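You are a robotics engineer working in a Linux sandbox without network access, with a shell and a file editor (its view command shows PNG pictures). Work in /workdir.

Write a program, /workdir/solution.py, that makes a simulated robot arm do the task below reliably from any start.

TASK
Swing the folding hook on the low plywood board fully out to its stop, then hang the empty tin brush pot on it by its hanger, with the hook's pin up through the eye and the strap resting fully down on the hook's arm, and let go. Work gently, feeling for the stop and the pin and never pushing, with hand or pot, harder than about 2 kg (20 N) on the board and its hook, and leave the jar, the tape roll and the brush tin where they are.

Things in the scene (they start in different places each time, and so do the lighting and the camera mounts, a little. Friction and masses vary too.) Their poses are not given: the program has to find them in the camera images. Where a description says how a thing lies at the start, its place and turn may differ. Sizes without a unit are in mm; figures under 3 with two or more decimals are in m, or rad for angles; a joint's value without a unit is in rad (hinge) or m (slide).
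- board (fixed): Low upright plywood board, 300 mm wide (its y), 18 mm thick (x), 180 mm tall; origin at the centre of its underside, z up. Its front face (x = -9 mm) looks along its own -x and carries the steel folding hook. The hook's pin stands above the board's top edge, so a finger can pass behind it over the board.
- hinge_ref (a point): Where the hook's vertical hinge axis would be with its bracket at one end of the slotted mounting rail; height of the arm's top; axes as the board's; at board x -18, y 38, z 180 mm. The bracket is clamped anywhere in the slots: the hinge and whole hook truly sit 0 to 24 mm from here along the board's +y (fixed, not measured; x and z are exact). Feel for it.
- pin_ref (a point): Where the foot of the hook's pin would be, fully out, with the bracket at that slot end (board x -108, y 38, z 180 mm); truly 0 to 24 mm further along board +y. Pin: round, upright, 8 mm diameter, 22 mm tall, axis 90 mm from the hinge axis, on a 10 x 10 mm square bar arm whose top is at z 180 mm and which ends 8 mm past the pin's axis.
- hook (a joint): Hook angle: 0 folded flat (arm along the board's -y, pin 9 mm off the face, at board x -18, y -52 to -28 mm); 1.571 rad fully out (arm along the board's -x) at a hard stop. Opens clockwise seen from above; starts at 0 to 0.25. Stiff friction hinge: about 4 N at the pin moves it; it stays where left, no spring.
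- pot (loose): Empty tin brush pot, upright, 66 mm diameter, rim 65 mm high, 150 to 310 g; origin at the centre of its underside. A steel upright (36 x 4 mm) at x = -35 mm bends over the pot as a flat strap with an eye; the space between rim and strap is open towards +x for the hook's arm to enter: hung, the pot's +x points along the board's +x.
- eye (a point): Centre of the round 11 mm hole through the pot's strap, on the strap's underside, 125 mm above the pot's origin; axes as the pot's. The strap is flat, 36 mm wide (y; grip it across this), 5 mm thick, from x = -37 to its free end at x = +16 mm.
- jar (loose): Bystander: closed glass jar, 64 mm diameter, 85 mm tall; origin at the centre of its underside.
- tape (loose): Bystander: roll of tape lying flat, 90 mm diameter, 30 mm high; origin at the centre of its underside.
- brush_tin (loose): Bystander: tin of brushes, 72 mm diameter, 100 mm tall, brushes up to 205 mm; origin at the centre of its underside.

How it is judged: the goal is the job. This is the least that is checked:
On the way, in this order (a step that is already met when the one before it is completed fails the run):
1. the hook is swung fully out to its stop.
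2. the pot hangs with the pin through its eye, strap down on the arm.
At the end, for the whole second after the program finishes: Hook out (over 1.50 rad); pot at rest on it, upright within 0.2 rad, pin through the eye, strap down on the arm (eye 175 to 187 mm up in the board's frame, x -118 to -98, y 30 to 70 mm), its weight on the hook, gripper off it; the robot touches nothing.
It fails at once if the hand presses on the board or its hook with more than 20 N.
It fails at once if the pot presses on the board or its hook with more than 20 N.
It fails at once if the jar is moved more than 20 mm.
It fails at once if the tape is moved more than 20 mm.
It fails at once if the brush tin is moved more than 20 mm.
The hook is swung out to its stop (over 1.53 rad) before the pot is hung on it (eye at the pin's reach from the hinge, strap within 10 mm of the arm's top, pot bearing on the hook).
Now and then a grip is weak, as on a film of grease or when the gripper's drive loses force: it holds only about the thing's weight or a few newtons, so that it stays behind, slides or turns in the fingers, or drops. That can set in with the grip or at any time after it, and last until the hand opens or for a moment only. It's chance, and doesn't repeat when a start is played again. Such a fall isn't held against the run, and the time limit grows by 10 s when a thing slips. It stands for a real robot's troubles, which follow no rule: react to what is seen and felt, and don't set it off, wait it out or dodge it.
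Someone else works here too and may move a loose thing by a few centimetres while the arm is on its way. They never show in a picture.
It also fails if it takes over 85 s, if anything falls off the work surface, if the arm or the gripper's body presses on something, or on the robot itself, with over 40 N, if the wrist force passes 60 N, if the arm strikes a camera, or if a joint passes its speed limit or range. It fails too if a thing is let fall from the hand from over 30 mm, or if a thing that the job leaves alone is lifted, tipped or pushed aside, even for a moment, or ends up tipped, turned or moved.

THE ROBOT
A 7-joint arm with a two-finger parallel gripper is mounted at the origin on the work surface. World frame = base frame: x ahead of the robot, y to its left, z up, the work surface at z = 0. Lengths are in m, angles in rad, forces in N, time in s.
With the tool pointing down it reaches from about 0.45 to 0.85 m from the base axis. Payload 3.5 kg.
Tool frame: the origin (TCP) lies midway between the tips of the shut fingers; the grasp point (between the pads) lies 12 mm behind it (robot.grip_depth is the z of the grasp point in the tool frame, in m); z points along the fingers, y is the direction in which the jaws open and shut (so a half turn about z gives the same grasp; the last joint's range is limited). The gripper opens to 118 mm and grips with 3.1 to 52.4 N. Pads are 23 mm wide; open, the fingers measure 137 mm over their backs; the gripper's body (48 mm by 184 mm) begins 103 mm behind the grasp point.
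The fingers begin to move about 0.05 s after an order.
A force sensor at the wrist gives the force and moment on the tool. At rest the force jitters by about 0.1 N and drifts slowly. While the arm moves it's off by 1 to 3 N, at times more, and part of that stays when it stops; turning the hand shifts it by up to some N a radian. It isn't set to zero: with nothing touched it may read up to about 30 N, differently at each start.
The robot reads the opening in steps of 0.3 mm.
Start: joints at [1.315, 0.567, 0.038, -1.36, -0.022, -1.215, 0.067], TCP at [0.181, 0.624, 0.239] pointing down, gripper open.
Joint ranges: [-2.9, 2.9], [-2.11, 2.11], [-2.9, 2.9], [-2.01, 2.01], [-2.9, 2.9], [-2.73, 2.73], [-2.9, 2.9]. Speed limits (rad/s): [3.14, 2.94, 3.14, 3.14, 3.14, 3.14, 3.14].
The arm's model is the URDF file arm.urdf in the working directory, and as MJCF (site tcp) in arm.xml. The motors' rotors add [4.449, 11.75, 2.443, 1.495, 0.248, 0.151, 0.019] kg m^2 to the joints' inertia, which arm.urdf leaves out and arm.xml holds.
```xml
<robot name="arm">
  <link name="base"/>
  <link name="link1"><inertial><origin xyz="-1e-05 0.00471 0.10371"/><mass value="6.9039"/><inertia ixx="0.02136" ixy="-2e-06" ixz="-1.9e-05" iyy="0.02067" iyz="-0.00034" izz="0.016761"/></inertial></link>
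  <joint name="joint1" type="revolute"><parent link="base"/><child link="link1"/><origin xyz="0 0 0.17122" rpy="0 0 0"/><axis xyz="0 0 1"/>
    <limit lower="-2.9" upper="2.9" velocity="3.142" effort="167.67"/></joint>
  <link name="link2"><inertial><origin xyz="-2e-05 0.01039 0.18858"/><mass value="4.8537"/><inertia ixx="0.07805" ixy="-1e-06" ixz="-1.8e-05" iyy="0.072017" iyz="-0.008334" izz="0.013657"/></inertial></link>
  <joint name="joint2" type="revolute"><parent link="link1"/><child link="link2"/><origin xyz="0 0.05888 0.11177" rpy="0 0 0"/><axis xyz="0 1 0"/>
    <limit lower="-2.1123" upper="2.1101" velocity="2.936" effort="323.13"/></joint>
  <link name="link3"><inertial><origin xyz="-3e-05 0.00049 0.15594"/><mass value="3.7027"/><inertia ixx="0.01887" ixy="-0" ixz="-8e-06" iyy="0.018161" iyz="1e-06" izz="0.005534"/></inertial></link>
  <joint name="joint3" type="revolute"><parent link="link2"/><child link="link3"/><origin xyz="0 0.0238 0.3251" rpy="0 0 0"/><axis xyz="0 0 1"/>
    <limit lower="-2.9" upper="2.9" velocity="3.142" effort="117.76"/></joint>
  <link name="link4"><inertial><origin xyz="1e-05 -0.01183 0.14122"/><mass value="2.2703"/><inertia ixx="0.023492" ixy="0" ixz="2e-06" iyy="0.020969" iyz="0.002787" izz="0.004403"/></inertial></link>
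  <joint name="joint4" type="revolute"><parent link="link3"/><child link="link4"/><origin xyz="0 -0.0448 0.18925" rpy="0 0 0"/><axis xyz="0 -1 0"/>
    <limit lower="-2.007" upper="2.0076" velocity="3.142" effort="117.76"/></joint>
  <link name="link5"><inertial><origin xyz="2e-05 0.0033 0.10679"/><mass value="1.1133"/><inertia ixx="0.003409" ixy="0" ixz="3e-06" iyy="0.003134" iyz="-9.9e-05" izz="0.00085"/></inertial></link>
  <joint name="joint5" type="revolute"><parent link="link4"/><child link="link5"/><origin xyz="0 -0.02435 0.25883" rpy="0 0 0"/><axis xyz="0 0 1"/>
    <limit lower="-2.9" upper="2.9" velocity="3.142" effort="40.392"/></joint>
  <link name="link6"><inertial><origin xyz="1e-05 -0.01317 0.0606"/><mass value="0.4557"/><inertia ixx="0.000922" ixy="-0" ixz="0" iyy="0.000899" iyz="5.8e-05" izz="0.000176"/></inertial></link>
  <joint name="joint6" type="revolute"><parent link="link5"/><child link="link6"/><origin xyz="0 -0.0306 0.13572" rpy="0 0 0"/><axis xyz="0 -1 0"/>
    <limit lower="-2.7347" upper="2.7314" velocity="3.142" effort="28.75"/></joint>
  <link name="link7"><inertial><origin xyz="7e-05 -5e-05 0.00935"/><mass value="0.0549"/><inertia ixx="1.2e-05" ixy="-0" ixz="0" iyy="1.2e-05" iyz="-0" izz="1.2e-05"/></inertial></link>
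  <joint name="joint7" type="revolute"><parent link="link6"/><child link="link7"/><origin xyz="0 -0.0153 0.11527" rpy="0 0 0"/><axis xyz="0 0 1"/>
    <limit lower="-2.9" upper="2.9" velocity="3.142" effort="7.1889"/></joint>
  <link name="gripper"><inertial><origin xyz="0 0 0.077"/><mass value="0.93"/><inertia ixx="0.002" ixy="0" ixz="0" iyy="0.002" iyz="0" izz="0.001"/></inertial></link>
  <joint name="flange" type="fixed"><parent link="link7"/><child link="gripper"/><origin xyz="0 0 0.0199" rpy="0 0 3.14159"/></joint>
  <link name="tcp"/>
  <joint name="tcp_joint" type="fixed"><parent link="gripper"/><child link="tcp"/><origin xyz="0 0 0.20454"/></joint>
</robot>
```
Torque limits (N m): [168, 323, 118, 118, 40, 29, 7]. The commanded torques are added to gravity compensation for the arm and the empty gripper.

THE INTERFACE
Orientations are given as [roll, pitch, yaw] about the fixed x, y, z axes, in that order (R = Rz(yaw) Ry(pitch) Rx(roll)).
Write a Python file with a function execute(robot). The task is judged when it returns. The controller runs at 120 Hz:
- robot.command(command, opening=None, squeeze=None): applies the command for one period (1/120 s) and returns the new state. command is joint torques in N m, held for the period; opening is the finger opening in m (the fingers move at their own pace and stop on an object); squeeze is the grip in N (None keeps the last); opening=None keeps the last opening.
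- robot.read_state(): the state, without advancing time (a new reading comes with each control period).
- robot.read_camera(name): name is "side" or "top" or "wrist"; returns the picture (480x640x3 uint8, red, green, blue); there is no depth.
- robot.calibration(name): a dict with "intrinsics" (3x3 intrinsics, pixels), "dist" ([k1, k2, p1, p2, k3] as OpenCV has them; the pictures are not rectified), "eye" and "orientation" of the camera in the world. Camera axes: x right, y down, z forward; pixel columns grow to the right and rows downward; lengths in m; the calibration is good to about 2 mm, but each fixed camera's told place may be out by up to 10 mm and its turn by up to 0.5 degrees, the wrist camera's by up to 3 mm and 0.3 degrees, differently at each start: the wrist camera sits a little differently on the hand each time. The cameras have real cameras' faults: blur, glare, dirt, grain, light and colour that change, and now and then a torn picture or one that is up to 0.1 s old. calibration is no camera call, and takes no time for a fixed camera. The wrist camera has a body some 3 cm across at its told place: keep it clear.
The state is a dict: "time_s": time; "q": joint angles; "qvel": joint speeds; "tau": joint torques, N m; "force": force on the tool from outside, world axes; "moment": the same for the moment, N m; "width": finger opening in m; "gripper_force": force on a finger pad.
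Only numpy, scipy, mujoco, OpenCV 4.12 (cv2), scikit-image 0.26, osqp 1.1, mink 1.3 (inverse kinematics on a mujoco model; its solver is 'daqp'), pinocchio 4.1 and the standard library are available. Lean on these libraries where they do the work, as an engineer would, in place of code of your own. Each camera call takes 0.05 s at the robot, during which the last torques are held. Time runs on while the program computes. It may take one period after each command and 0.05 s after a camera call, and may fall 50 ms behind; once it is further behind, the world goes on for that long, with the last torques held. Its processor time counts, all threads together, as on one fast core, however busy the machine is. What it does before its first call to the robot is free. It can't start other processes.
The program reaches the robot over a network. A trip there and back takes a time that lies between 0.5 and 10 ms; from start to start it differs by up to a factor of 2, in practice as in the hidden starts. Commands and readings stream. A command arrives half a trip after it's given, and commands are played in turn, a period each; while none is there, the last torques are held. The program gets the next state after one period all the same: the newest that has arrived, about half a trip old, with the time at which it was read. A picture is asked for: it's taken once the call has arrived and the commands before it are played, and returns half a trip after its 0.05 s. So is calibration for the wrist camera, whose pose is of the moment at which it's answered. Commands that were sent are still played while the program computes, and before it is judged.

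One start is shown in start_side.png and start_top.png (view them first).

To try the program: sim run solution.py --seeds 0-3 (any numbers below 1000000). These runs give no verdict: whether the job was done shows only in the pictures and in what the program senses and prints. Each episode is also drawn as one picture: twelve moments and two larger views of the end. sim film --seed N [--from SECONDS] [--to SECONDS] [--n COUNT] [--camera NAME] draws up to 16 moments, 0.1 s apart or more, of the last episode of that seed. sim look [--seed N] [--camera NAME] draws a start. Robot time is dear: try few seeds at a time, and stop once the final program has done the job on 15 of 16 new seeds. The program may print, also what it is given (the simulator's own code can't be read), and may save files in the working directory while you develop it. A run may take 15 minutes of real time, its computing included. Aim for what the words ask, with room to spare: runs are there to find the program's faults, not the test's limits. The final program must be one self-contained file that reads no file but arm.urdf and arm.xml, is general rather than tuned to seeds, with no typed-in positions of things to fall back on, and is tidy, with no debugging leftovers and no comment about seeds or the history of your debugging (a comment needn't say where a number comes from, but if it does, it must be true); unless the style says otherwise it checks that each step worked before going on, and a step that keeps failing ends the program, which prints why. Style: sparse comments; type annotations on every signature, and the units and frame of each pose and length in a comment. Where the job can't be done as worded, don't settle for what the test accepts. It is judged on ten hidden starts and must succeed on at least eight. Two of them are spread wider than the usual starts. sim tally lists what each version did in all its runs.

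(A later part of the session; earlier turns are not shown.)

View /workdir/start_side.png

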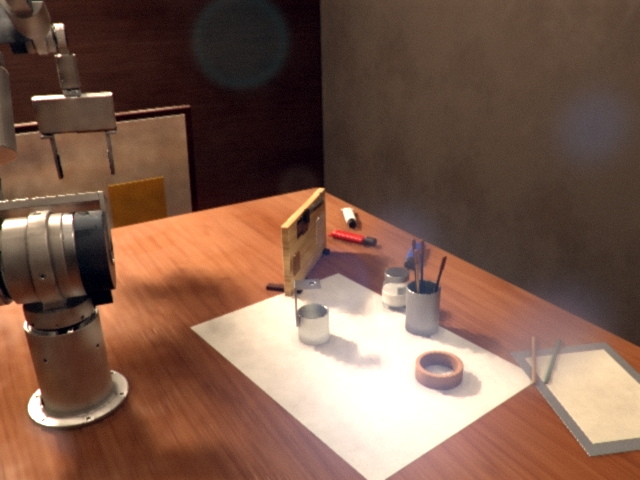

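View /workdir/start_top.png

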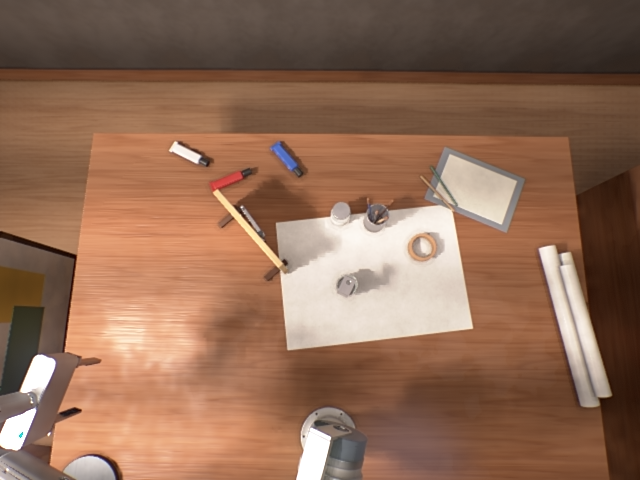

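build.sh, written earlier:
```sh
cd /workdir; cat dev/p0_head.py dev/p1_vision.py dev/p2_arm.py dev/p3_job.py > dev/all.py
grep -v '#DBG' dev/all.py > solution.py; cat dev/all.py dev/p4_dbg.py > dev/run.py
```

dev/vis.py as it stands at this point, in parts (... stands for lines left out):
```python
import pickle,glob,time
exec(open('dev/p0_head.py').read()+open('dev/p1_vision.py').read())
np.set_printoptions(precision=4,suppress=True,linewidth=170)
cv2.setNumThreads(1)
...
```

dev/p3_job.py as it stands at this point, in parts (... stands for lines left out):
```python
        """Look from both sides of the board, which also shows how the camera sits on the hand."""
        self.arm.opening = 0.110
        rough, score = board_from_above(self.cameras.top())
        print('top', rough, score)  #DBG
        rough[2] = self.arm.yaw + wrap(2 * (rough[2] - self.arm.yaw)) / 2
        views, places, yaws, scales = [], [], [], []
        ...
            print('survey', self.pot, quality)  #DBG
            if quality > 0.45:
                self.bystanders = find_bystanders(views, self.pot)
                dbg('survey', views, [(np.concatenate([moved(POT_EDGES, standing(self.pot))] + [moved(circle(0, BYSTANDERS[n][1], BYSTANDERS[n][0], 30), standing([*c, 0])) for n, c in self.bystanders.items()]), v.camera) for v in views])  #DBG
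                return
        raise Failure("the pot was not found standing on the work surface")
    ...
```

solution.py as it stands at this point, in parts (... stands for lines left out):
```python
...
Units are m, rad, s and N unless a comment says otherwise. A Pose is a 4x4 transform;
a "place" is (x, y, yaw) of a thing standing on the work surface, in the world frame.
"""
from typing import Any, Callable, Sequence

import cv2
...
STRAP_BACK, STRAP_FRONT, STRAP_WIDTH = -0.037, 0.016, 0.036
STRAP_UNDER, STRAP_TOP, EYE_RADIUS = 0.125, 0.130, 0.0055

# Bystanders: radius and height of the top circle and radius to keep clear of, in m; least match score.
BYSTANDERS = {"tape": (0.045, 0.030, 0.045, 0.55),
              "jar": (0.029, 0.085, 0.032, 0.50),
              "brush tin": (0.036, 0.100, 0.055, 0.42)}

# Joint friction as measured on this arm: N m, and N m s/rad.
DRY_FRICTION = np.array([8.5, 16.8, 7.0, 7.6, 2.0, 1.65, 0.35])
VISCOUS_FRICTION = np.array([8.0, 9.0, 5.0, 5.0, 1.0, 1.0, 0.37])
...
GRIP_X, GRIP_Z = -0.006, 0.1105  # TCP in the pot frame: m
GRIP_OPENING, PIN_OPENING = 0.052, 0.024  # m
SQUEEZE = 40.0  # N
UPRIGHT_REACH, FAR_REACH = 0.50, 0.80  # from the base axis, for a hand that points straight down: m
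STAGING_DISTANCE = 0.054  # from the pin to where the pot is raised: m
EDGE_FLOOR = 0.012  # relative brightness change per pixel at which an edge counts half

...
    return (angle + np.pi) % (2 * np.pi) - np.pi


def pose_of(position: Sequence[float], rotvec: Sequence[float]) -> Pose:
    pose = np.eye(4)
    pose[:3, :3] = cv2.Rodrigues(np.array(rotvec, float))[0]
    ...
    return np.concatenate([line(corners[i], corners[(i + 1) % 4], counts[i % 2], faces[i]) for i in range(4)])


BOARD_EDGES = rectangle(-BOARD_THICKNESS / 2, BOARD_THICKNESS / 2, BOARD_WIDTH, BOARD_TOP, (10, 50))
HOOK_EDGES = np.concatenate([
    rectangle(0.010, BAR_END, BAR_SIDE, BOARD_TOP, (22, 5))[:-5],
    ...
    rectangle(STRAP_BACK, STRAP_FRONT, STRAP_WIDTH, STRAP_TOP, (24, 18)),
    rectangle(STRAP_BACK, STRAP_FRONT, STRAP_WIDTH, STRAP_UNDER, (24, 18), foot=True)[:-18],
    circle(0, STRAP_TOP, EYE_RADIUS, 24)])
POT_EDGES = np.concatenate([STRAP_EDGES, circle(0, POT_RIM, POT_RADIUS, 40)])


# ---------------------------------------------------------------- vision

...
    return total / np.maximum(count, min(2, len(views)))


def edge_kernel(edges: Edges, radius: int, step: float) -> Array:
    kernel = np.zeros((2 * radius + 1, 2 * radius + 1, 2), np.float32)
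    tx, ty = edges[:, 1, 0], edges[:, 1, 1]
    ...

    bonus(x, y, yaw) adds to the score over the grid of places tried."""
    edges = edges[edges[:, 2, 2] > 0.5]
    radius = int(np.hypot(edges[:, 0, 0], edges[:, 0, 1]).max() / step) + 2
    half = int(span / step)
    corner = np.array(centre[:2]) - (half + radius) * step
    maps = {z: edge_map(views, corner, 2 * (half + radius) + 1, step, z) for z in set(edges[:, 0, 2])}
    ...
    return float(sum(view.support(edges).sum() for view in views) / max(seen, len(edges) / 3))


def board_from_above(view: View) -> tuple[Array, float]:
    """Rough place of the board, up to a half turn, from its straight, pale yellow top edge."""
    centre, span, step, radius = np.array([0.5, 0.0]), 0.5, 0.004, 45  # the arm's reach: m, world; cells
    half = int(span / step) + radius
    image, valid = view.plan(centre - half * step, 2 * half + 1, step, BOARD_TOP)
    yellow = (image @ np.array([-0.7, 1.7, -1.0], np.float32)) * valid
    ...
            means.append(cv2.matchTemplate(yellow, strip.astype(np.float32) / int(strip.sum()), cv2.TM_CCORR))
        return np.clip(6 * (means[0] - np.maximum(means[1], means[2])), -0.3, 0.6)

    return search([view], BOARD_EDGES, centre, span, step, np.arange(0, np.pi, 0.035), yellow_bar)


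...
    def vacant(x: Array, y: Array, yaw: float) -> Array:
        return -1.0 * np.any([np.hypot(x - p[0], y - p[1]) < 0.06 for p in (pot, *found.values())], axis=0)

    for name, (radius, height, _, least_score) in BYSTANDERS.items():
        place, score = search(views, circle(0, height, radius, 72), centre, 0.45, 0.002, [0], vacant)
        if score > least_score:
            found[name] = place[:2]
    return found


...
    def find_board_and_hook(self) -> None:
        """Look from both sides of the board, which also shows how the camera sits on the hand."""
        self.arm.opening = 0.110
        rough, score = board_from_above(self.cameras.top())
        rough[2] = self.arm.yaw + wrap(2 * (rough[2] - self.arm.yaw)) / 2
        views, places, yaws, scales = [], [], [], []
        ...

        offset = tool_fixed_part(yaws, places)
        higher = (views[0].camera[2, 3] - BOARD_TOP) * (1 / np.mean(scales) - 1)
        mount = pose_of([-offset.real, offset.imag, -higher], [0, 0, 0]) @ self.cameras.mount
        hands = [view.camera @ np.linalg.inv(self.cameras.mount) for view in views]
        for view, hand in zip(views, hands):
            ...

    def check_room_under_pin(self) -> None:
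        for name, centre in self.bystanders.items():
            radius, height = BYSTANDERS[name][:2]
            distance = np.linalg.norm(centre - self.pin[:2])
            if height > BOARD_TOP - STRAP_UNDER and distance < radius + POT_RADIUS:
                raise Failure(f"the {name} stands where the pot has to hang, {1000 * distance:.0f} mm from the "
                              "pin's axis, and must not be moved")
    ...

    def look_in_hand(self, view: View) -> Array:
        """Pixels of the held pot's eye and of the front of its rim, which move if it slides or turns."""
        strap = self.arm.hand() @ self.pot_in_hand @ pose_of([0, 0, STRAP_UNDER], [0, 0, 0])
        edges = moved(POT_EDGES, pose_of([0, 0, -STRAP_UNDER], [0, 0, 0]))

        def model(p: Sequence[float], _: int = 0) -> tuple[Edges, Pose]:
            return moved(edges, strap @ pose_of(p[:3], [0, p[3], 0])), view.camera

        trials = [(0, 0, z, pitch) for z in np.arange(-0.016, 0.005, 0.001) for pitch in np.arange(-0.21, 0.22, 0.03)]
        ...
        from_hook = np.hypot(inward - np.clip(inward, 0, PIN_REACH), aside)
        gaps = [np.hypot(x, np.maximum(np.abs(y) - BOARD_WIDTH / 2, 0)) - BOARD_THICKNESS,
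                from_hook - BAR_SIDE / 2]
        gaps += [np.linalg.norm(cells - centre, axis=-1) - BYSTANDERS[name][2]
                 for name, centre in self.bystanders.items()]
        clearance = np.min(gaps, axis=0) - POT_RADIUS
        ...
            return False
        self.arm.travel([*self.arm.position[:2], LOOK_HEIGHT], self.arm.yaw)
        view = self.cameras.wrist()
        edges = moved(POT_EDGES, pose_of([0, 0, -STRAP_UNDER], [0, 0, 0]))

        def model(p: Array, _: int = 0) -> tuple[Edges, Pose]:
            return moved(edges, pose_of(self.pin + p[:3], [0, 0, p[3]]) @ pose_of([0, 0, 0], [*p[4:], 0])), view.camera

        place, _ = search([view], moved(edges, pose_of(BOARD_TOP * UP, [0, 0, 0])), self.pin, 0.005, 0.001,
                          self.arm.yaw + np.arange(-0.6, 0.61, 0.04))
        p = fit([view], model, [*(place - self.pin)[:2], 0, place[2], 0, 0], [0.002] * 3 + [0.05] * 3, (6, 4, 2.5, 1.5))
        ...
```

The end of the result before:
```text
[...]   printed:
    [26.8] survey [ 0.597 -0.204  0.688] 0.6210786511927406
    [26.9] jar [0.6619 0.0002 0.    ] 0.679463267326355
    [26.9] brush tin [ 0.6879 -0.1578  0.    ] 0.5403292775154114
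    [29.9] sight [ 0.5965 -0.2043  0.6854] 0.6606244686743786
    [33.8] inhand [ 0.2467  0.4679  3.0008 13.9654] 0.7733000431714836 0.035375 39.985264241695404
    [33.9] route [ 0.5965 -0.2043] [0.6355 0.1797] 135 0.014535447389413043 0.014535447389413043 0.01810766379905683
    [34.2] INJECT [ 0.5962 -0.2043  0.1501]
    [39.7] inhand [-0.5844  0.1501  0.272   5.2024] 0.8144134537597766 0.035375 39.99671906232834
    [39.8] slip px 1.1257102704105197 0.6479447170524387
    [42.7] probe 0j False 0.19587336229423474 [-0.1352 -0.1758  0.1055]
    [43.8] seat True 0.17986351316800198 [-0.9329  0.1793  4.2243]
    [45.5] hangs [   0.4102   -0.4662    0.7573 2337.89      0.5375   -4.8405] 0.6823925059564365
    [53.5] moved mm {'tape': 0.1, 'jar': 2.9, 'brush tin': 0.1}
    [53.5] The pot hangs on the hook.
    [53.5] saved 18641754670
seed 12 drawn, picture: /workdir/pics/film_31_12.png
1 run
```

```bash
cd /workdir; python - <<'E'
exec(open('dev/ed.py').read())
h=open('dev/p0_head.py').read()
h=rep(h,"Any, Callable, Sequence","Any, Callable, NamedTuple, Sequence")
h=between(h,"# Bystanders","\n# Joint",'''
class Bystander(NamedTuple):
    radius: float  # m
    top_radius: float  # of the circle seen from above: m
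    height: float  # of that circle: m
    keep_clear: float  # radius that the carried pot and the fingers stay out of: m
    least_score: float  # for the circle to count as found


BYSTANDERS = {"tape": Bystander(0.045, 0.045, 0.030, 0.045, 0.55),
              "jar": Bystander(0.032, 0.029, 0.085, 0.032, 0.52),
              "brush tin": Bystander(0.036, 0.036, 0.100, 0.055, 0.42)}
''')
h=rep(h,"UPRIGHT_REACH, FAR_REACH = 0.50, 0.80  # from the base axis, for a hand that points straight down: m","UPRIGHT_REACH, FAR_REACH = 0.50, 0.80  # from the base axis, with the hand pointing straight down: m")
h=rep(h,"from the pin to where","from the hook's arm to where")
h=rep(h,"# Joint friction as measured on this arm: N m, and N m s/rad.","# Joint friction to compensate: N m, and N m s/rad.")
open('dev/p0_head.py','w').write(h)
v=open('dev/p1_vision.py').read()
v=between(v,"    for name, (radius, height, _, least_score)","    return found",'''    for name, kind in BYSTANDERS.items():
        top = circle(0, kind.height, kind.top_radius, 72)
        place, score = search(views, top, centre, 0.45, 0.002, [0], vacant)
        print(name, place, score)  #DBG
        if score > kind.least_score:
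            found[name] = fit(views, lambda p, i: (moved(top, standing([*p, 0])), views[i].camera),
                              place[:2], [0.002, 0.002], (2, 1.5))
''')
v=rep(v,"def pose_of(position: Sequence[float], rotvec: Sequence[float]) -> Pose:","def pose_of(position: Sequence[float], rotvec: Sequence[float] = (0, 0, 0)) -> Pose:")
v=rep(v,"circle(0, POT_RIM, POT_RADIUS, 40)])\n","circle(0, POT_RIM, POT_RADIUS, 40)])\nPOT_EDGES_ABOUT_EYE = moved(POT_EDGES, pose_of(-STRAP_UNDER * UP))\n")
v=rep(v,"BOARD_EDGES = ","# Outlines: m, each in its own thing's frame.\nBOARD_EDGES = ")
v=rep(v,"    centre, span, step, radius = np.array([0.5, 0.0]), 0.5, 0.004, 45  # the arm's reach: m, world; cells\n","    centre, span, step = np.array([0.5, 0.0]), 0.5, 0.004  # a square over the arm's reach: m, world\n    radius = template_radius(BOARD_EDGES, step)\n")
v=rep(v,"    radius = int(np.hypot(edges[:, 0, 0], edges[:, 0, 1]).max() / step) + 2\n","    radius = template_radius(edges, step)\n")
v=rep(v,"def edge_kernel(",'''def template_radius(edges: Edges, step: float) -> int:
    """Cells of size step (m) that hold the outline at any yaw."""
    return int(np.hypot(edges[:, 0, 0], edges[:, 0, 1]).max() / step) + 2


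def edge_kernel(''')
v=rep(v,"def board_from_above(view: View) -> tuple[Array, float]:","def board_from_above(view: View) -> Array:")
v=rep(v,"    return search([view], BOARD_EDGES, centre, span, step, np.arange(0, np.pi, 0.035), yellow_bar)","    return search([view], BOARD_EDGES, centre, span, step, np.arange(0, np.pi, 0.035), yellow_bar)[0]")
open('dev/p1_vision.py','w').write(v)
j=open('dev/p3_job.py').read()
j=rep(j,"rough, score = board_from_above","rough = board_from_above"); j=rep(j,"'top', rough, score","'top', rough")
j=rep(j,"BYSTANDERS[n][1], BYSTANDERS[n][0]","BYSTANDERS[n].height, BYSTANDERS[n].top_radius")
j=rep(j,"            radius, height = BYSTANDERS[name][:2]\n            distance = np.linalg.norm(centre - self.pin[:2])\n            if height > BOARD_TOP - STRAP_UNDER and distance < radius + POT_RADIUS:","            kind, distance = BYSTANDERS[name], np.linalg.norm(centre - self.pin[:2])\n            if kind.height > BOARD_TOP - STRAP_UNDER and distance < kind.radius + POT_RADIUS - 0.001:")
j=rep(j,"BYSTANDERS[name][2]","BYSTANDERS[name].keep_clear")
j=j.replace("        edges = moved(POT_EDGES, pose_of([0, 0, -STRAP_UNDER], [0, 0, 0]))\n","")
j=rep(j,"moved(edges, strap @","moved(POT_EDGES_ABOUT_EYE, strap @")
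j=rep(j,"            return moved(edges, pose_of(self.pin + p[:3], [0, 0, p[3]]) @ pose_of([0, 0, 0], [*p[4:], 0])), view.camera","            hung = pose_of(self.pin + p[:3], [0, 0, p[3]]) @ pose_of([0, 0, 0], [*p[4:], 0])\n            return moved(POT_EDGES_ABOUT_EYE, hung), view.camera")
j=rep(j,"moved(edges, pose_of(BOARD_TOP * UP, [0, 0, 0]))","moved(POT_EDGES_ABOUT_EYE, pose_of(BOARD_TOP * UP))")
j=rep(j,"pose_of([0, 0, STRAP_UNDER], [0, 0, 0])","pose_of(STRAP_UNDER * UP)")
j=rep(j,"-higher], [0, 0, 0])","-higher])")
open('dev/p3_job.py','w').write(j)
E
sh dev/build.sh; sed -n '/^# -* arm/,$p' solution.py; awk 'length>120{print FILENAME": "FNR}' solution.py
```

```text
# ---------------------------------------------------------------- arm

def pointing_down(position: Sequence[float], yaw: float) -> Pose:
    """World pose of the tool with its x axis, the camera's side, at the given yaw."""
    return pose_of(position, [0, 0, yaw]) @ np.diag([1.0, -1.0, -1.0, 1.0])


def tool_fixed_part(yaws: Sequence[float], vectors: Sequence[Array]) -> complex:
    """Of level vectors read at several hand yaws, the part that turns with the hand, as x + iy at yaw 0."""
    turn = np.exp(1j * np.array(yaws))
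    turn -= turn.mean()
    return np.vdot(turn, [complex(v[0], v[1]) for v in vectors]) / (np.vdot(turn, turn).real + 0.02)


class Arm:
    """Torque control of the downward-pointing hand along references for the TCP (m, world) and its yaw."""

    def __init__(self, robot: Any) -> None:
        self.model = mujoco.MjModel.from_xml_path("arm.xml")
        self.model.opt.gravity[:] = 0
        self.model.jnt_range[:] += [0.025, -0.025]
        self.data = mujoco.MjData(self.model)
        self.ik = mink.Configuration(self.model)
        self.limits = [mink.ConfigurationLimit(self.model, gain=0.1)]
        self.reach = mink.FrameTask("tcp", "site", position_cost=100, orientation_cost=3)
        self.elbow_up = mink.PostureTask(self.model, cost=[0, 0, 30, 0, 0, 0, 0], gain=0.03)
        self.elbow_up.set_target(np.zeros(7))

        self.robot = robot
        self.state = robot.read_state()
        self.ik.update(self.state["q"])
        self.speeds, self.trim = np.zeros(7), np.zeros(7)
        self.position, self.yaw = self.hand()[:3, 3], yaw_of(self.hand())
        self.lean = np.zeros(3)  # tilt kept from an awkward grip: rotation vector, world
        self.opening = self.state["width"]
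        self.raw_force = self.state["force"].copy()
        self.zeros = [(self.yaw, self.raw_force.copy())]
        self.turning_bias = 0j

    def hand(self) -> Pose:
        """Measured world pose of the tool."""
        self.data.qpos[:] = self.state["q"]
        mujoco.mj_kinematics(self.model, self.data)
        pose = np.eye(4)
        pose[:3, :3], pose[:3, 3] = self.data.site("tcp").xmat.reshape(3, 3), self.data.site("tcp").xpos
        return pose

    def aim(self, position: Sequence[float], yaw: float) -> Pose:
        """World pose that the tool is given for a TCP position and yaw."""
        return pose_of(position, self.lean) @ pointing_down([0, 0, 0], yaw)

    def force(self) -> Array:
        """Outside force on the tool since the last tare: N, world axes."""
        yaw, zero = self.zeros[-1]
        shift = self.turning_bias * (np.exp(1j * self.yaw) - np.exp(1j * yaw))
        return self.raw_force - zero - [shift.real, shift.imag, 0]

    def tick(self, position: Array, yaw: float) -> None:
        self.position, self.yaw = np.array(position, float), yaw
        error = self.ik.q - self.state["q"]
        self.reach.set_target(mink.SE3.from_matrix(self.aim(position, yaw)))
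        speeds = mink.solve_ik(self.ik, [self.reach, self.elbow_up], DT, "daqp", 1e-6, limits=self.limits)
        speeds /= max(1.0, np.abs(speeds).max() / 2.7)
        self.ik.integrate_inplace(speeds, DT)

        self.trim = np.clip(self.trim + 3 * BANDWIDTH ** 2 * error * DT, -3, 3) * 0.99
        self.data.qpos[:], self.data.qvel[:] = self.state["q"], speeds
        self.data.qacc[:] = (np.clip((speeds - self.speeds) / DT, -12, 12) + self.trim
                             + BANDWIDTH ** 2 * error + 1.6 * BANDWIDTH * (self.speeds - self.state["qvel"]))
        mujoco.mj_inverse(self.model, self.data)
        stuck = np.exp(-(self.state["qvel"] / 0.004) ** 2)
        friction = DRY_FRICTION * (1 + 0.2 * stuck) * np.tanh((speeds + 12 * error) / 0.003)
        torques = self.data.qfrc_inverse + friction + VISCOUS_FRICTION * speeds
        self.speeds = speeds
        self.state = self.robot.command(torques, opening=self.opening, squeeze=SQUEEZE)
        self.raw_force += 0.5 * (self.state["force"] - self.raw_force)

    def hold(self, duration: float) -> None:
        for _ in range(round(duration / DT)):
            self.tick(self.position, self.yaw)

    def rest(self) -> None:
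        """Come to rest and leave the arm to its joint friction, so that the program may take time to look."""
        self.hold(0.2)
        self.state = self.robot.command(np.zeros(7))

    def tare(self) -> None:
        self.hold(0.1)
        readings = []
        for _ in range(12):
            self.hold(DT)
            readings.append(self.state["force"])
        self.zeros.append((self.yaw, np.mean(readings, axis=0)))
        self.turning_bias = tool_fixed_part(*zip(*self.zeros))

    def keep_lean(self, least: float) -> bool:
        """Too near the base the hand has to lean; if by more than least (rad), keep that lean."""
        pose = self.ik.get_transform_frame_to_world("tcp", "site").as_matrix()
        lean = Rotation.from_matrix(pose[:3, :3] @ pointing_down(self.position, self.yaw)[:3, :3].T).as_rotvec()
        if np.linalg.norm(lean) <= least:
            return False
        self.position, self.lean = pose[:3, 3], lean
        return True

    def reachable_yaw(self, position: Sequence[float], yaw: float) -> float:
        """The yaw nearest to the given one that the last joint allows at this TCP position."""
        heading = np.arctan2(position[1], position[0]) + 0.055
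        return heading + float(np.clip(wrap(yaw - heading), -2.84, 2.84))

    def follow(self, path: Callable[[float], tuple[Array, float]], duration: float, limit: float = 14.0,
               until: Callable[[], bool] = lambda: False) -> bool:
        """Run smoothly along path(0..1); False if stopped by a force over limit (N) or by until()."""
        phase, rate, braking = 0.0, 1.0, 0.0
        while phase < 1 and rate > 0:
            load = np.linalg.norm(self.force())
            if phase * duration < 0.07:
                limit = max(limit, load + 3)  # so that the hand can leave a contact
            if load > limit:
                braking = DT / 0.04
            elif until():
                braking = max(braking, DT / 0.2)
            rate -= braking
            phase = min(1.0, phase + max(rate, 0) * DT / duration)
            self.tick(*path(phase ** 3 * (10 - 15 * phase + 6 * phase ** 2)))
        return not braking

    def move(self, position: Sequence[float], yaw: float | None = None, pace: float = 1.0, limit: float = 14.0,
             until: Callable[[], bool] = lambda: False) -> bool:
        """Go straight to a TCP position, as follow() does; an open hand sheds its lean on the way."""
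        start, start_yaw, lean = self.position, self.yaw, self.lean
        run = position - start
        turn = 0.0 if yaw is None else self.reachable_yaw(position, yaw) - start_yaw
        twist = abs(turn - wrap(np.arctan2(position[1], position[0]) - np.arctan2(start[1], start[0])))
        duration = max(0.15, np.sqrt(4.5 * np.linalg.norm(run)), 0.8 * twist, np.sqrt(0.8 * twist)) / pace

        def path(u: float) -> tuple[Array, float]:
            self.lean = lean * (1 - u) if self.opening else lean
            return start + u * run, start_yaw + u * turn

        return self.follow(path, duration, limit, until)

    def travel(self, position: Sequence[float], yaw: float) -> None:
        """Move the empty hand to a place at or above LOOK_HEIGHT without passing below it."""
        low = self.position[2] < LOOK_HEIGHT - 0.005
        if low and not self.move([*self.position[:2], LOOK_HEIGHT], limit=18) or not self.move(position, yaw, limit=18):
            raise Failure("the hand met something unexpected on its way")
        self.tare()

    def feel(self, direction: Array, distance: float, speed: float, threshold: float,
             until: Callable[[], bool] = lambda: False) -> bool:
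        """Creep along a world direction (m, m/s); True if threshold (N) resists it within distance."""
        start, covered, pace = self.position, 0.0, 0.0
        while covered < distance and not until():
            if -self.force() @ direction > threshold or np.linalg.norm(self.force()) > threshold + 5:
                return True
            pace = min(pace + 0.4 * DT, speed, np.sqrt(0.8 * (distance - covered)) + 0.001)
            covered += pace * DT
            self.tick(start + covered * direction, self.yaw)
        return False

    def set_fingers(self, opening: float) -> float:
        """Order an opening and wait for the fingers to stop; returns their opening, m."""
        self.opening = opening
        self.hold(0.15)
        for _ in range(30):
            before = self.state["width"]
            self.hold(0.06)
            if abs(self.state["width"] - before) < 0.0004:
                break
        return self.state["width"]


class Cameras:
    def __init__(self, robot: Any, arm: Arm) -> None:
        self.robot, self.arm = robot, arm
        self.told = {name: robot.calibration(name) for name in ("top", "wrist")}
        self.mount = np.linalg.inv(arm.hand()) @ self.told_pose("wrist")  # camera in the tool frame
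        self.maps = {name: cv2.initUndistortRectifyMap(told["intrinsics"], told["dist"], None, told["intrinsics"],
                                                       (640, 480), cv2.CV_32FC1) for name, told in self.told.items()}

    def told_pose(self, name: str) -> Pose:
        return pose_of(self.told[name]["eye"], Rotation.from_euler("xyz", self.told[name]["orientation"]).as_rotvec())

    def picture(self, name: str) -> Array:
        """Median of three frames, against grain and torn frames."""
        self.arm.rest()
        a, b, c = (self.robot.read_camera(name) for _ in range(3))
        self.arm.state = self.robot.read_state()
        median = np.maximum(np.minimum(a, b), np.minimum(np.maximum(a, b), c))
        return cv2.remap(median.astype(np.float32), *self.maps[name], cv2.INTER_LINEAR, None, cv2.BORDER_REPLICATE)

    def top(self) -> View:
        return View(self.picture("top"), self.told["top"]["intrinsics"], self.told_pose("top"))

    def wrist(self) -> View:
        image, intrinsics = self.picture("wrist"), self.told["wrist"]["intrinsics"]
        valid = np.zeros(image.shape[:2], np.float32)
        valid[3:400, 3:-3] = 1  # the gripper's body fills the rows below
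        for side in (-1, 1):
            finger = np.array([at(np.linalg.inv(self.mount), x, side * (self.arm.state["width"] / 2 + y), z)
                               for x in (-0.014, 0.014) for y in (-0.003, 0.013) for z in (0.003, -0.11)])
            pixels = (finger / finger[:, 2:]) @ intrinsics[:2].T
            cv2.fillConvexPoly(valid, cv2.convexHull(pixels.astype(np.int32)), 0)
        return View(image, intrinsics, self.arm.hand() @ self.mount, valid)

    def look_down_on(self, point: Sequence[float], yaw: float, height: float) -> View:
        """Picture from straight above a world (x, y), with the TCP at the given height (m)."""
        yaw = self.arm.reachable_yaw(point, yaw)
        position = point[:2] - at(pointing_down([0, 0, 0], yaw), *self.mount[:3, 3])[:2]
        position *= np.clip(np.linalg.norm(position), 0.42, FAR_REACH) / np.linalg.norm(position)
        self.arm.travel([*position, height], yaw)
        return self.wrist()


# ---------------------------------------------------------------- the job

class Setback(Failure):
    """Something went wrong with the pot that a new grip may put right."""


class Job:
    def __init__(self, robot: Any) -> None:
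        self.arm = Arm(robot)
        self.cameras = Cameras(robot, self.arm)
        self.board = np.zeros(3)  # place
        self.slot = self.angle = 0.0  # hinge offset along the rail (m) and hook angle
        self.pin = np.zeros(3)  # foot of the swung-out pin: m, world
        self.pot = np.zeros(3)  # place
        self.pot_in_hand = np.eye(4)  # pot in the tool frame
        self.bystanders: dict[str, Array] = {}
        self.gripped_look = np.zeros((2, 2))  # look_in_hand() just after gripping
        self.free_spot = np.zeros(2)  # where the held pot can be stood down: m, world

    def run(self) -> None:
        self.find_board_and_hook()
        self.open_hook()
        self.survey()
        self.check_room_under_pin()
        for _ in range(6):
            try:
                self.pick_pot()
                self.carry_pot()
                self.hang_pot()
            except Setback as setback:
                print(f"{self.arm.state['time_s']:.1f} s: {setback}")
                self.put_pot_down()
            if self.pot_hangs():
                return
        raise Failure("the pot could not be hung in six tries")

    # The hook

    def find_board_and_hook(self) -> None:
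        """Look from both sides of the board, which also shows how the camera sits on the hand."""
        self.arm.opening = 0.110
        rough = board_from_above(self.cameras.top())
        rough[2] = self.arm.yaw + wrap(2 * (rough[2] - self.arm.yaw)) / 2
        views, places, yaws, scales = [], [], [], []
        for turn, span in ((0, 0.05), (np.pi, 0.02)):
            views.append(self.cameras.look_down_on(rough, rough[2] + turn, 0.275))
            rough, scale = find_board(views[-1], rough, span)
            scales.append(scale)
            places.append(rough)
            yaws.append(self.arm.yaw)

        offset = tool_fixed_part(yaws, places)
        higher = (views[0].camera[2, 3] - BOARD_TOP) * (1 / np.mean(scales) - 1)
        mount = pose_of([-offset.real, offset.imag, -higher]) @ self.cameras.mount
        hands = [view.camera @ np.linalg.inv(self.cameras.mount) for view in views]
        for view, hand in zip(views, hands):
            view.camera = hand @ mount
        board, _ = find_board(views[-1], rough, 0.01)
        (score, slot, angle), board = max(((find_hook(views, place), place) for place in (board, board + [0, 0, np.pi])),
                                          key=lambda match: match[0])
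        if score < 0.25:
            raise Failure("no hook was found on the board")

        def model(p: Array, index: int) -> tuple[Edges, Pose]:
            edges = np.concatenate([moved(BOARD_EDGES, standing(p)), moved(HOOK_EDGES, hook_pose(p[:3], *p[3:5]))])
            return edges, hands[index] @ mount @ pose_of(p[5:8], p[8:])

        p = fit(views, model, [*board, slot, angle, *np.zeros(6)], [0.003, 0.003, 0.01, 0.003, 0.03] + [0.002] * 3 + [0.003] * 3)
        self.board, self.slot, self.angle = p[:3], p[3], p[4]
        self.cameras.mount = mount @ pose_of(p[5:8], p[8:])

    def open_hook(self) -> None:
        for _ in range(3):
            felt_stop = self.swing_hook()
            view = self.cameras.look_down_on(at(standing(self.board), -0.06, HINGE_Y + self.slot, 0),
                                             self.arm.yaw, LOOK_HEIGHT)
            _, slot, angle = find_hook([view], self.board)
            self.slot, self.angle = fit([view], lambda p, _: (moved(HOOK_EDGES, hook_pose(self.board, *p)), view.camera),
                                        [slot, angle], [0.002, 0.02])
< truncated lines 294-301 >
...felt where it should be."""
        arm, gap = self.arm, PIN_OPENING / 2 - PIN_RADIUS

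        def around(angle: float, lead: float) -> tuple[Array, float]:
            hook = hook_pose(self.board, self.slot, angle)
            position = at(hook, PIN_REACH, -lead, BOARD_TOP + 0.008)
            return position, arm.reachable_yaw(position, yaw_of(hook))

        first, last = min(self.angle, HOOK_OUT - 0.1), HOOK_OUT - 0.07
        position, yaw = around(self.angle, 0)
        arm.opening = PIN_OPENING
        arm.travel([*position[:2], LOOK_HEIGHT], yaw)
        arm.move([*position[:2], PIN_TOP + 0.006])
        if arm.feel(-UP, arm.position[2] - position[2], 0.02, 5):
            return False
        arm.tare()
        arm.move(*around(first, gap - 0.002), limit=10)
        drags = []

        def arc(u: float) -> tuple[Array, float]:
            drags.append(np.linalg.norm(arm.force()))
            return around(first + u * (last - first), min(gap, gap - 0.002 + 0.05 * u))

        swung = arm.follow(arc, 0.6 + 2.2 * (last - first), limit=12)
        outward = standing(self.board)[:3, 1]
        arm.move(arm.position - 0.002 * outward, limit=30)
        if not swung:
            return False
        arm.move(*around(HOOK_OUT, gap - 0.0085), limit=12)
        arm.tare()
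        threshold = np.clip(np.median(drags) + 4, 8, 11)
        stopped = arm.feel(outward, 0.014, 0.006, threshold)
        # Hand and hook give under load, so the pin is where the pad unloads.
        arm.feel(-outward, 0.008, 0.007, 8, lambda: arm.state["gripper_force"] < 0.2)
        pad = at(np.linalg.inv(standing(self.board)) @ arm.hand(), 0, 0, -0.008)[1] - arm.state["width"] / 2
        self.pin = at(standing(self.board), HINGE_X - PIN_REACH, pad + PIN_RADIUS, BOARD_TOP)
        arm.move(arm.position - gap / 2 * outward)
        return stopped

    # The pot

    def survey(self) -> None:
        """Look over the arm's reach, ahead first and then further aside, for the pot and the bystanders."""
        self.arm.opening = 0.004
        views: list[View] = []
        for headings in ((0.13, -0.12, -0.37, -0.62), (-0.87, -1.12), (0.63, 0.38)):
            views += [self.cameras.look_down_on(at(standing([0, 0, heading]), 0.60, 0, 0), heading - np.pi / 2,
                                                SURVEY_HEIGHT) for heading in headings]
            self.pot, quality = find_pot(views, at(standing([0, 0, np.mean(headings) + 0.1]), 0.58, 0, 0), 0.3, 0.0025)
            if quality > 0.45:
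                self.bystanders = find_bystanders(views, self.pot)
                return
        raise Failure("the pot was not found standing on the work surface")

    def check_room_under_pin(self) -> None:
        for name, centre in self.bystanders.items():
            kind, distance = BYSTANDERS[name], np.linalg.norm(centre - self.pin[:2])
            if kind.height > BOARD_TOP - STRAP_UNDER and distance < kind.radius + POT_RADIUS - 0.001:
                raise Failure(f"the {name} stands where the pot has to hang, {1000 * distance:.0f} mm from the "
                              "pin's axis, and must not be moved")

    def sight_pot(self) -> None:
        """Measure the pot's place from straight above it."""
        for _ in range(4):
            view = self.cameras.look_down_on(self.pot, self.pot[2], LOOK_HEIGHT)
            place, quality = find_pot([view], self.pot, 0.08, 0.002)
            if quality < 0.45:
                self.survey()
                continue
            settled = np.linalg.norm((place - self.pot)[:2]) < 0.02 and abs(wrap(place[2] - self.pot[2])) < 0.5
            self.pot = place
            if settled:
                return
        raise Failure("the pot's place could not be measured")

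    def check_pot_stayed(self, tolerance: float) -> View:
        view = self.cameras.wrist()
        place, quality = find_pot([view], self.pot, 0.05, 0.0015, self.arm.yaw + np.arange(-0.4, 0.41, 0.05))
        if quality < 0.35 or np.linalg.norm((place - self.pot)[:2]) > tolerance:
            raise Setback("the pot has been moved")
        return view

    def pick_pot(self) -> None:
        arm = self.arm
        arm.opening = GRIP_OPENING
        self.sight_pot()
        yaw = arm.reachable_yaw(self.pot, self.pot[2])
        grip = at(standing([*self.pot[:2], yaw]), GRIP_X, 0, GRIP_Z)
        arm.travel([*grip[:2], LOOK_HEIGHT], yaw)
        if np.linalg.norm((grip - self.pin)[:2]) < 0.1:
            touched = arm.feel(-UP, LOOK_HEIGHT - STRAP_TOP - 0.015, 0.04, 4)
        else:
            touched = not arm.move([*grip[:2], STRAP_TOP + 0.015], pace=0.8, limit=7)
        if touched:
            raise Setback("the hand touched something above the pot")
        self.check_pot_stayed(0.003)
        arm.tare()
        if arm.feel(-UP, arm.position[2] - GRIP_Z, 0.04, 4):
            raise Setback("a finger landed on the pot")
        if abs(arm.set_fingers(0) - STRAP_WIDTH) > 0.002:
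            raise Setback("the fingers did not close on the strap")
        self.pot_in_hand = np.linalg.inv(arm.hand()) @ standing([*self.pot[:2], arm.yaw])
        self.pot_in_hand[1, 3] -= at(self.pot_in_hand, 0, 0, STRAP_UNDER)[1]  # the fingers centre the strap
        self.gripped_look = self.look_in_hand(self.check_pot_stayed(0.0045))

    def dropped(self) -> bool:
        return abs(self.arm.state["width"] - STRAP_WIDTH) > 0.003

    def grip_failing(self) -> bool:
        return self.dropped() or self.arm.state["gripper_force"] < SQUEEZE / 3

    def look_in_hand(self, view: View) -> Array:
        """Pixels of the held pot's eye and of the front of its rim, which move if it slides or turns."""
        strap = self.arm.hand() @ self.pot_in_hand @ pose_of(STRAP_UNDER * UP)

        def model(p: Sequence[float], _: int = 0) -> tuple[Edges, Pose]:
            return moved(POT_EDGES_ABOUT_EYE, strap @ pose_of(p[:3], [0, p[3], 0])), view.camera

        trials = [(0, 0, z, pitch) for z in np.arange(-0.016, 0.005, 0.001) for pitch in np.arange(-0.21, 0.22, 0.03)]
        start = max(trials, key=lambda p: view.support(model(p)[0]).sum())
        shift = fit([view], model, start, [0.001, 0.001, 0.002, 0.02], (3, 2, 1.5))
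        marks = np.concatenate([circle(0, STRAP_TOP - STRAP_UNDER, 0, 1), circle(0, POT_RIM - STRAP_UNDER, POT_RADIUS, 1)])
        return view.project(moved(marks, strap @ pose_of(shift[:3], [0, shift[3], 0])))[0]

    def eye(self) -> Array:
        """Where the held pot's eye is, unless it has slipped: m, world."""
        return at(self.arm.hand() @ self.pot_in_hand, 0, 0, STRAP_UNDER)

    def tcp_for_eye(self, eye: Sequence[float], yaw: float | None = None) -> Array:
        """TCP position that puts the held pot's eye at the given point; m, world."""
        hand = self.arm.aim([0, 0, 0], self.arm.yaw if yaw is None else yaw)
        return eye - at(hand @ self.pot_in_hand, 0, 0, STRAP_UNDER)

    def plan_route(self) -> tuple[Array, bool]:
        """Route (m, world x, y) for the pot to a spot beside the pin, and whether it is clear low down."""
        step = 0.003
        corner, far_corner = np.sort([self.pot[:2], self.pin[:2]], axis=0) + [[-0.12], [0.12]]
        cells = np.mgrid[corner[0]:far_corner[0]:step, corner[1]:far_corner[1]:step].transpose(1, 2, 0)
        to_board = standing(self.board)[:2, :2]
        x, y = np.moveaxis((cells - self.board[:2]) @ to_board, -1, 0)
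        inward, aside = np.moveaxis((cells - self.pin[:2]) @ to_board, -1, 0)
        from_hook = np.hypot(inward - np.clip(inward, 0, PIN_REACH), aside)
        gaps = [np.hypot(x, np.maximum(np.abs(y) - BOARD_WIDTH / 2, 0)) - BOARD_THICKNESS,
                from_hook - BAR_SIDE / 2]
        gaps += [np.linalg.norm(cells - centre, axis=-1) - BYSTANDERS[name].keep_clear
                 for name, centre in self.bystanders.items()]
        clearance = np.min(gaps, axis=0) - POT_RADIUS
        beside_pin = (np.abs(from_hook - STAGING_DISTANCE) < step / 1.4) & (inward < 0.02)

        reach = np.linalg.norm(cells, axis=-1)
        planner = MCP_Geometric(1 + (0.03 / np.maximum(clearance, 0.001)) ** 2 + 1e6 * np.maximum(-clearance, 0)
                                + 200 * np.maximum(UPRIGHT_REACH - reach, 0) + 1e6 * (reach > FAR_REACH))
        costs, _ = planner.find_costs([tuple(np.round((self.pot[:2] - corner) / step).astype(int))])
        goal = np.unravel_index(np.argmin(np.where(beside_pin, costs, np.inf)), costs.shape)
        route = corner + step * np.array(planner.traceback(goal), float)
        route += np.linspace(self.pot[:2] - route[0], [0, 0], len(route))
        route = gaussian_filter1d(np.pad(route, ((16, 16), (0, 0)), "reflect", reflect_type="odd"), 4, axis=0)[16:-16]
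        room = clearance[tuple(np.round((route - corner) / step).astype(int).T)]
        if len(self.bystanders) == len(BYSTANDERS) and np.linalg.norm(route, axis=1).max() < FAR_REACH and room.min() > min(0.005, room[0] - 0.002):
            return route, True
        roomiest = np.argmax(np.where(beside_pin, clearance, -np.inf))
        return np.array([self.pot[:2], cells.reshape(-1, 2)[roomiest]]), False

    def carry_pot(self) -> None:
        """Carry the pot low, where a slip leaves it standing, or else above everything."""
        arm = self.arm
        route, clear = self.plan_route()
        height = STRAP_UNDER + (CARRY_HEIGHT if clear else HIGH_CARRY_HEIGHT)
        self.free_spot = route[0]
        start_yaw = arm.yaw
        turn = arm.reachable_yaw(route[-1], self.board[2]) - start_yaw
        regrip = clear and arm.keep_lean(0.1)
        if regrip:
            turn = 0.0
            within_reach = np.linalg.norm(route, axis=1) > UPRIGHT_REACH
            route = route[:np.argmax(within_reach) + 1] if within_reach.any() else route

        def path(u: float) -> tuple[Array, float]:
            point = [np.interp(u, np.linspace(0, 1, len(route)), column) for column in route.T]
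            return self.tcp_for_eye([*point, height], start_yaw + u * turn), start_yaw + u * turn

        length = np.linalg.norm(np.diff(route, axis=0), axis=1).sum()
        carried = (arm.move(path(0)[0], pace=0.7, until=self.grip_failing)
                   and arm.follow(path, max(0.5, 0.95 * abs(turn), 9 * length), until=self.grip_failing))
        if carried:
            self.free_spot = route[-1]
        elif clear:
            self.free_spot = self.eye()[:2]
        if carried and regrip:
            raise Setback("the pot stood too near the base for an upright grip, so it is moved out")
        if not (carried and arm.move(self.tcp_for_eye([*route[-1], ENTRY_HEIGHT]), pace=0.7, until=self.grip_failing)):
            raise Setback("the grip failed or the pot touched something while it was carried")

    def check_grip(self) -> None:
        eye, rim = np.linalg.norm(self.look_in_hand(self.cameras.wrist()) - self.gripped_look, axis=1)
        if self.grip_failing() or eye > 2.5 or rim > 10:
            raise Setback("the pot has slipped in the fingers")

    def hang_pot(self) -> None:
        """Lower the eye onto the pin, trying nearby places if the strap lands on its top, and let go."""
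        arm = self.arm
        self.check_grip()
        arm.tare()
        if not arm.move(self.tcp_for_eye([*self.pin[:2], ENTRY_HEIGHT]), pace=0.8, limit=7, until=self.dropped):
            raise Setback("the pot dropped or touched the hook on its way over the pin")
        arm.tare()
        if arm.feel(-UP, ENTRY_HEIGHT - PIN_TOP - 0.003, 0.035, 3, self.dropped) or self.dropped():
            raise Setback("the pot dropped or touched something above the pin")
        ring = np.exp(1j * np.pi / 3 * np.array([0, 3, 1, 4, 2, 5]))
        for count, offset in enumerate([0j, *0.002 * ring, *0.0035j * ring]):
            above = self.pin + standing(self.board)[:3, :3] @ [offset.real, offset.imag, PIN_TOP - BOARD_TOP + 0.003]
            arm.move(self.tcp_for_eye(above))
            if count % 3 == 1:
                self.check_grip()
            arm.tare()
            on_top = arm.feel(-UP, 0.009, 0.010, 2.5, self.dropped)
            if on_top:
                arm.move(self.tcp_for_eye(above))
                continue
            if arm.feel(-UP, 0.013, 0.02, 5, self.dropped) and self.eye()[2] > BOARD_TOP + 0.005:
                raise Setback("something stopped the pot on its way down the pin")
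            seated = arm.feel(-UP, 0.008, 0.008, 4, self.dropped)
            if not seated:
                print("The grip gave way on the pin; letting go to look.")
            arm.set_fingers(GRIP_OPENING)
            return
        raise Setback("the eye did not find the pin")

    def put_pot_down(self) -> None:
        """Stand the pot on a free spot of the work surface if it is still held, and open the hand."""
        arm = self.arm
        if arm.opening == 0 and self.eye()[2] > STRAP_UNDER + 0.001:
            way = [[*self.free_spot, min(self.eye()[2], STRAP_UNDER + 0.02)]]
            if np.linalg.norm(self.eye()[:2] - self.free_spot) > 0.003:
                height = max(self.eye()[2], ENTRY_HEIGHT)
                way = [[*self.eye()[:2], height], [*self.free_spot, height], [*self.free_spot, STRAP_UNDER + 0.02]]
            arrived = not self.dropped() and all(
                arm.move(self.tcp_for_eye(point), pace=0.7, limit=8, until=self.dropped) for point in way)
            if arrived:
                arm.tare()
                arm.feel(-UP, 0.024, 0.018, 2.5, self.dropped)
            elif not self.dropped():
                raise Failure("something is in the way of putting the pot down")
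        if arm.opening == 0:
            self.pot = np.array([*self.eye()[:2], arm.yaw])
        arm.set_fingers(GRIP_OPENING)

    def pot_hangs(self) -> bool:
        """Withdraw the hand, if it is by the pin, and see whether the pot hangs there."""
        if np.linalg.norm((self.arm.position - self.pin)[:2]) > 0.03:
            return False
        self.arm.travel([*self.arm.position[:2], LOOK_HEIGHT], self.arm.yaw)
        view = self.cameras.wrist()

        def model(p: Array, _: int = 0) -> tuple[Edges, Pose]:
            hung = pose_of(self.pin + p[:3], [0, 0, p[3]]) @ pose_of([0, 0, 0], [*p[4:], 0])
            return moved(POT_EDGES_ABOUT_EYE, hung), view.camera

        place, _ = search([view], moved(POT_EDGES_ABOUT_EYE, pose_of(BOARD_TOP * UP)), self.pin, 0.005, 0.001,
                          self.arm.yaw + np.arange(-0.6, 0.61, 0.04))
        p = fit([view], model, [*(place - self.pin)[:2], 0, place[2], 0, 0], [0.002] * 3 + [0.05] * 3, (6, 4, 2.5, 1.5))
        quality = match_quality([view], model(p)[0])
        return quality > 0.4 and np.linalg.norm(p[:2]) < 0.006 and abs(p[2]) < 0.007


def execute(robot: Any) -> None:
    try:
        Job(robot).run()
        print("The pot hangs on the hook.")
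    except Failure as failure:
        print(f"Stopped: {failure}.")
solution.py: 655
solution.py: 664
solution.py: 674
solution.py: 804
solution.py: 841
```

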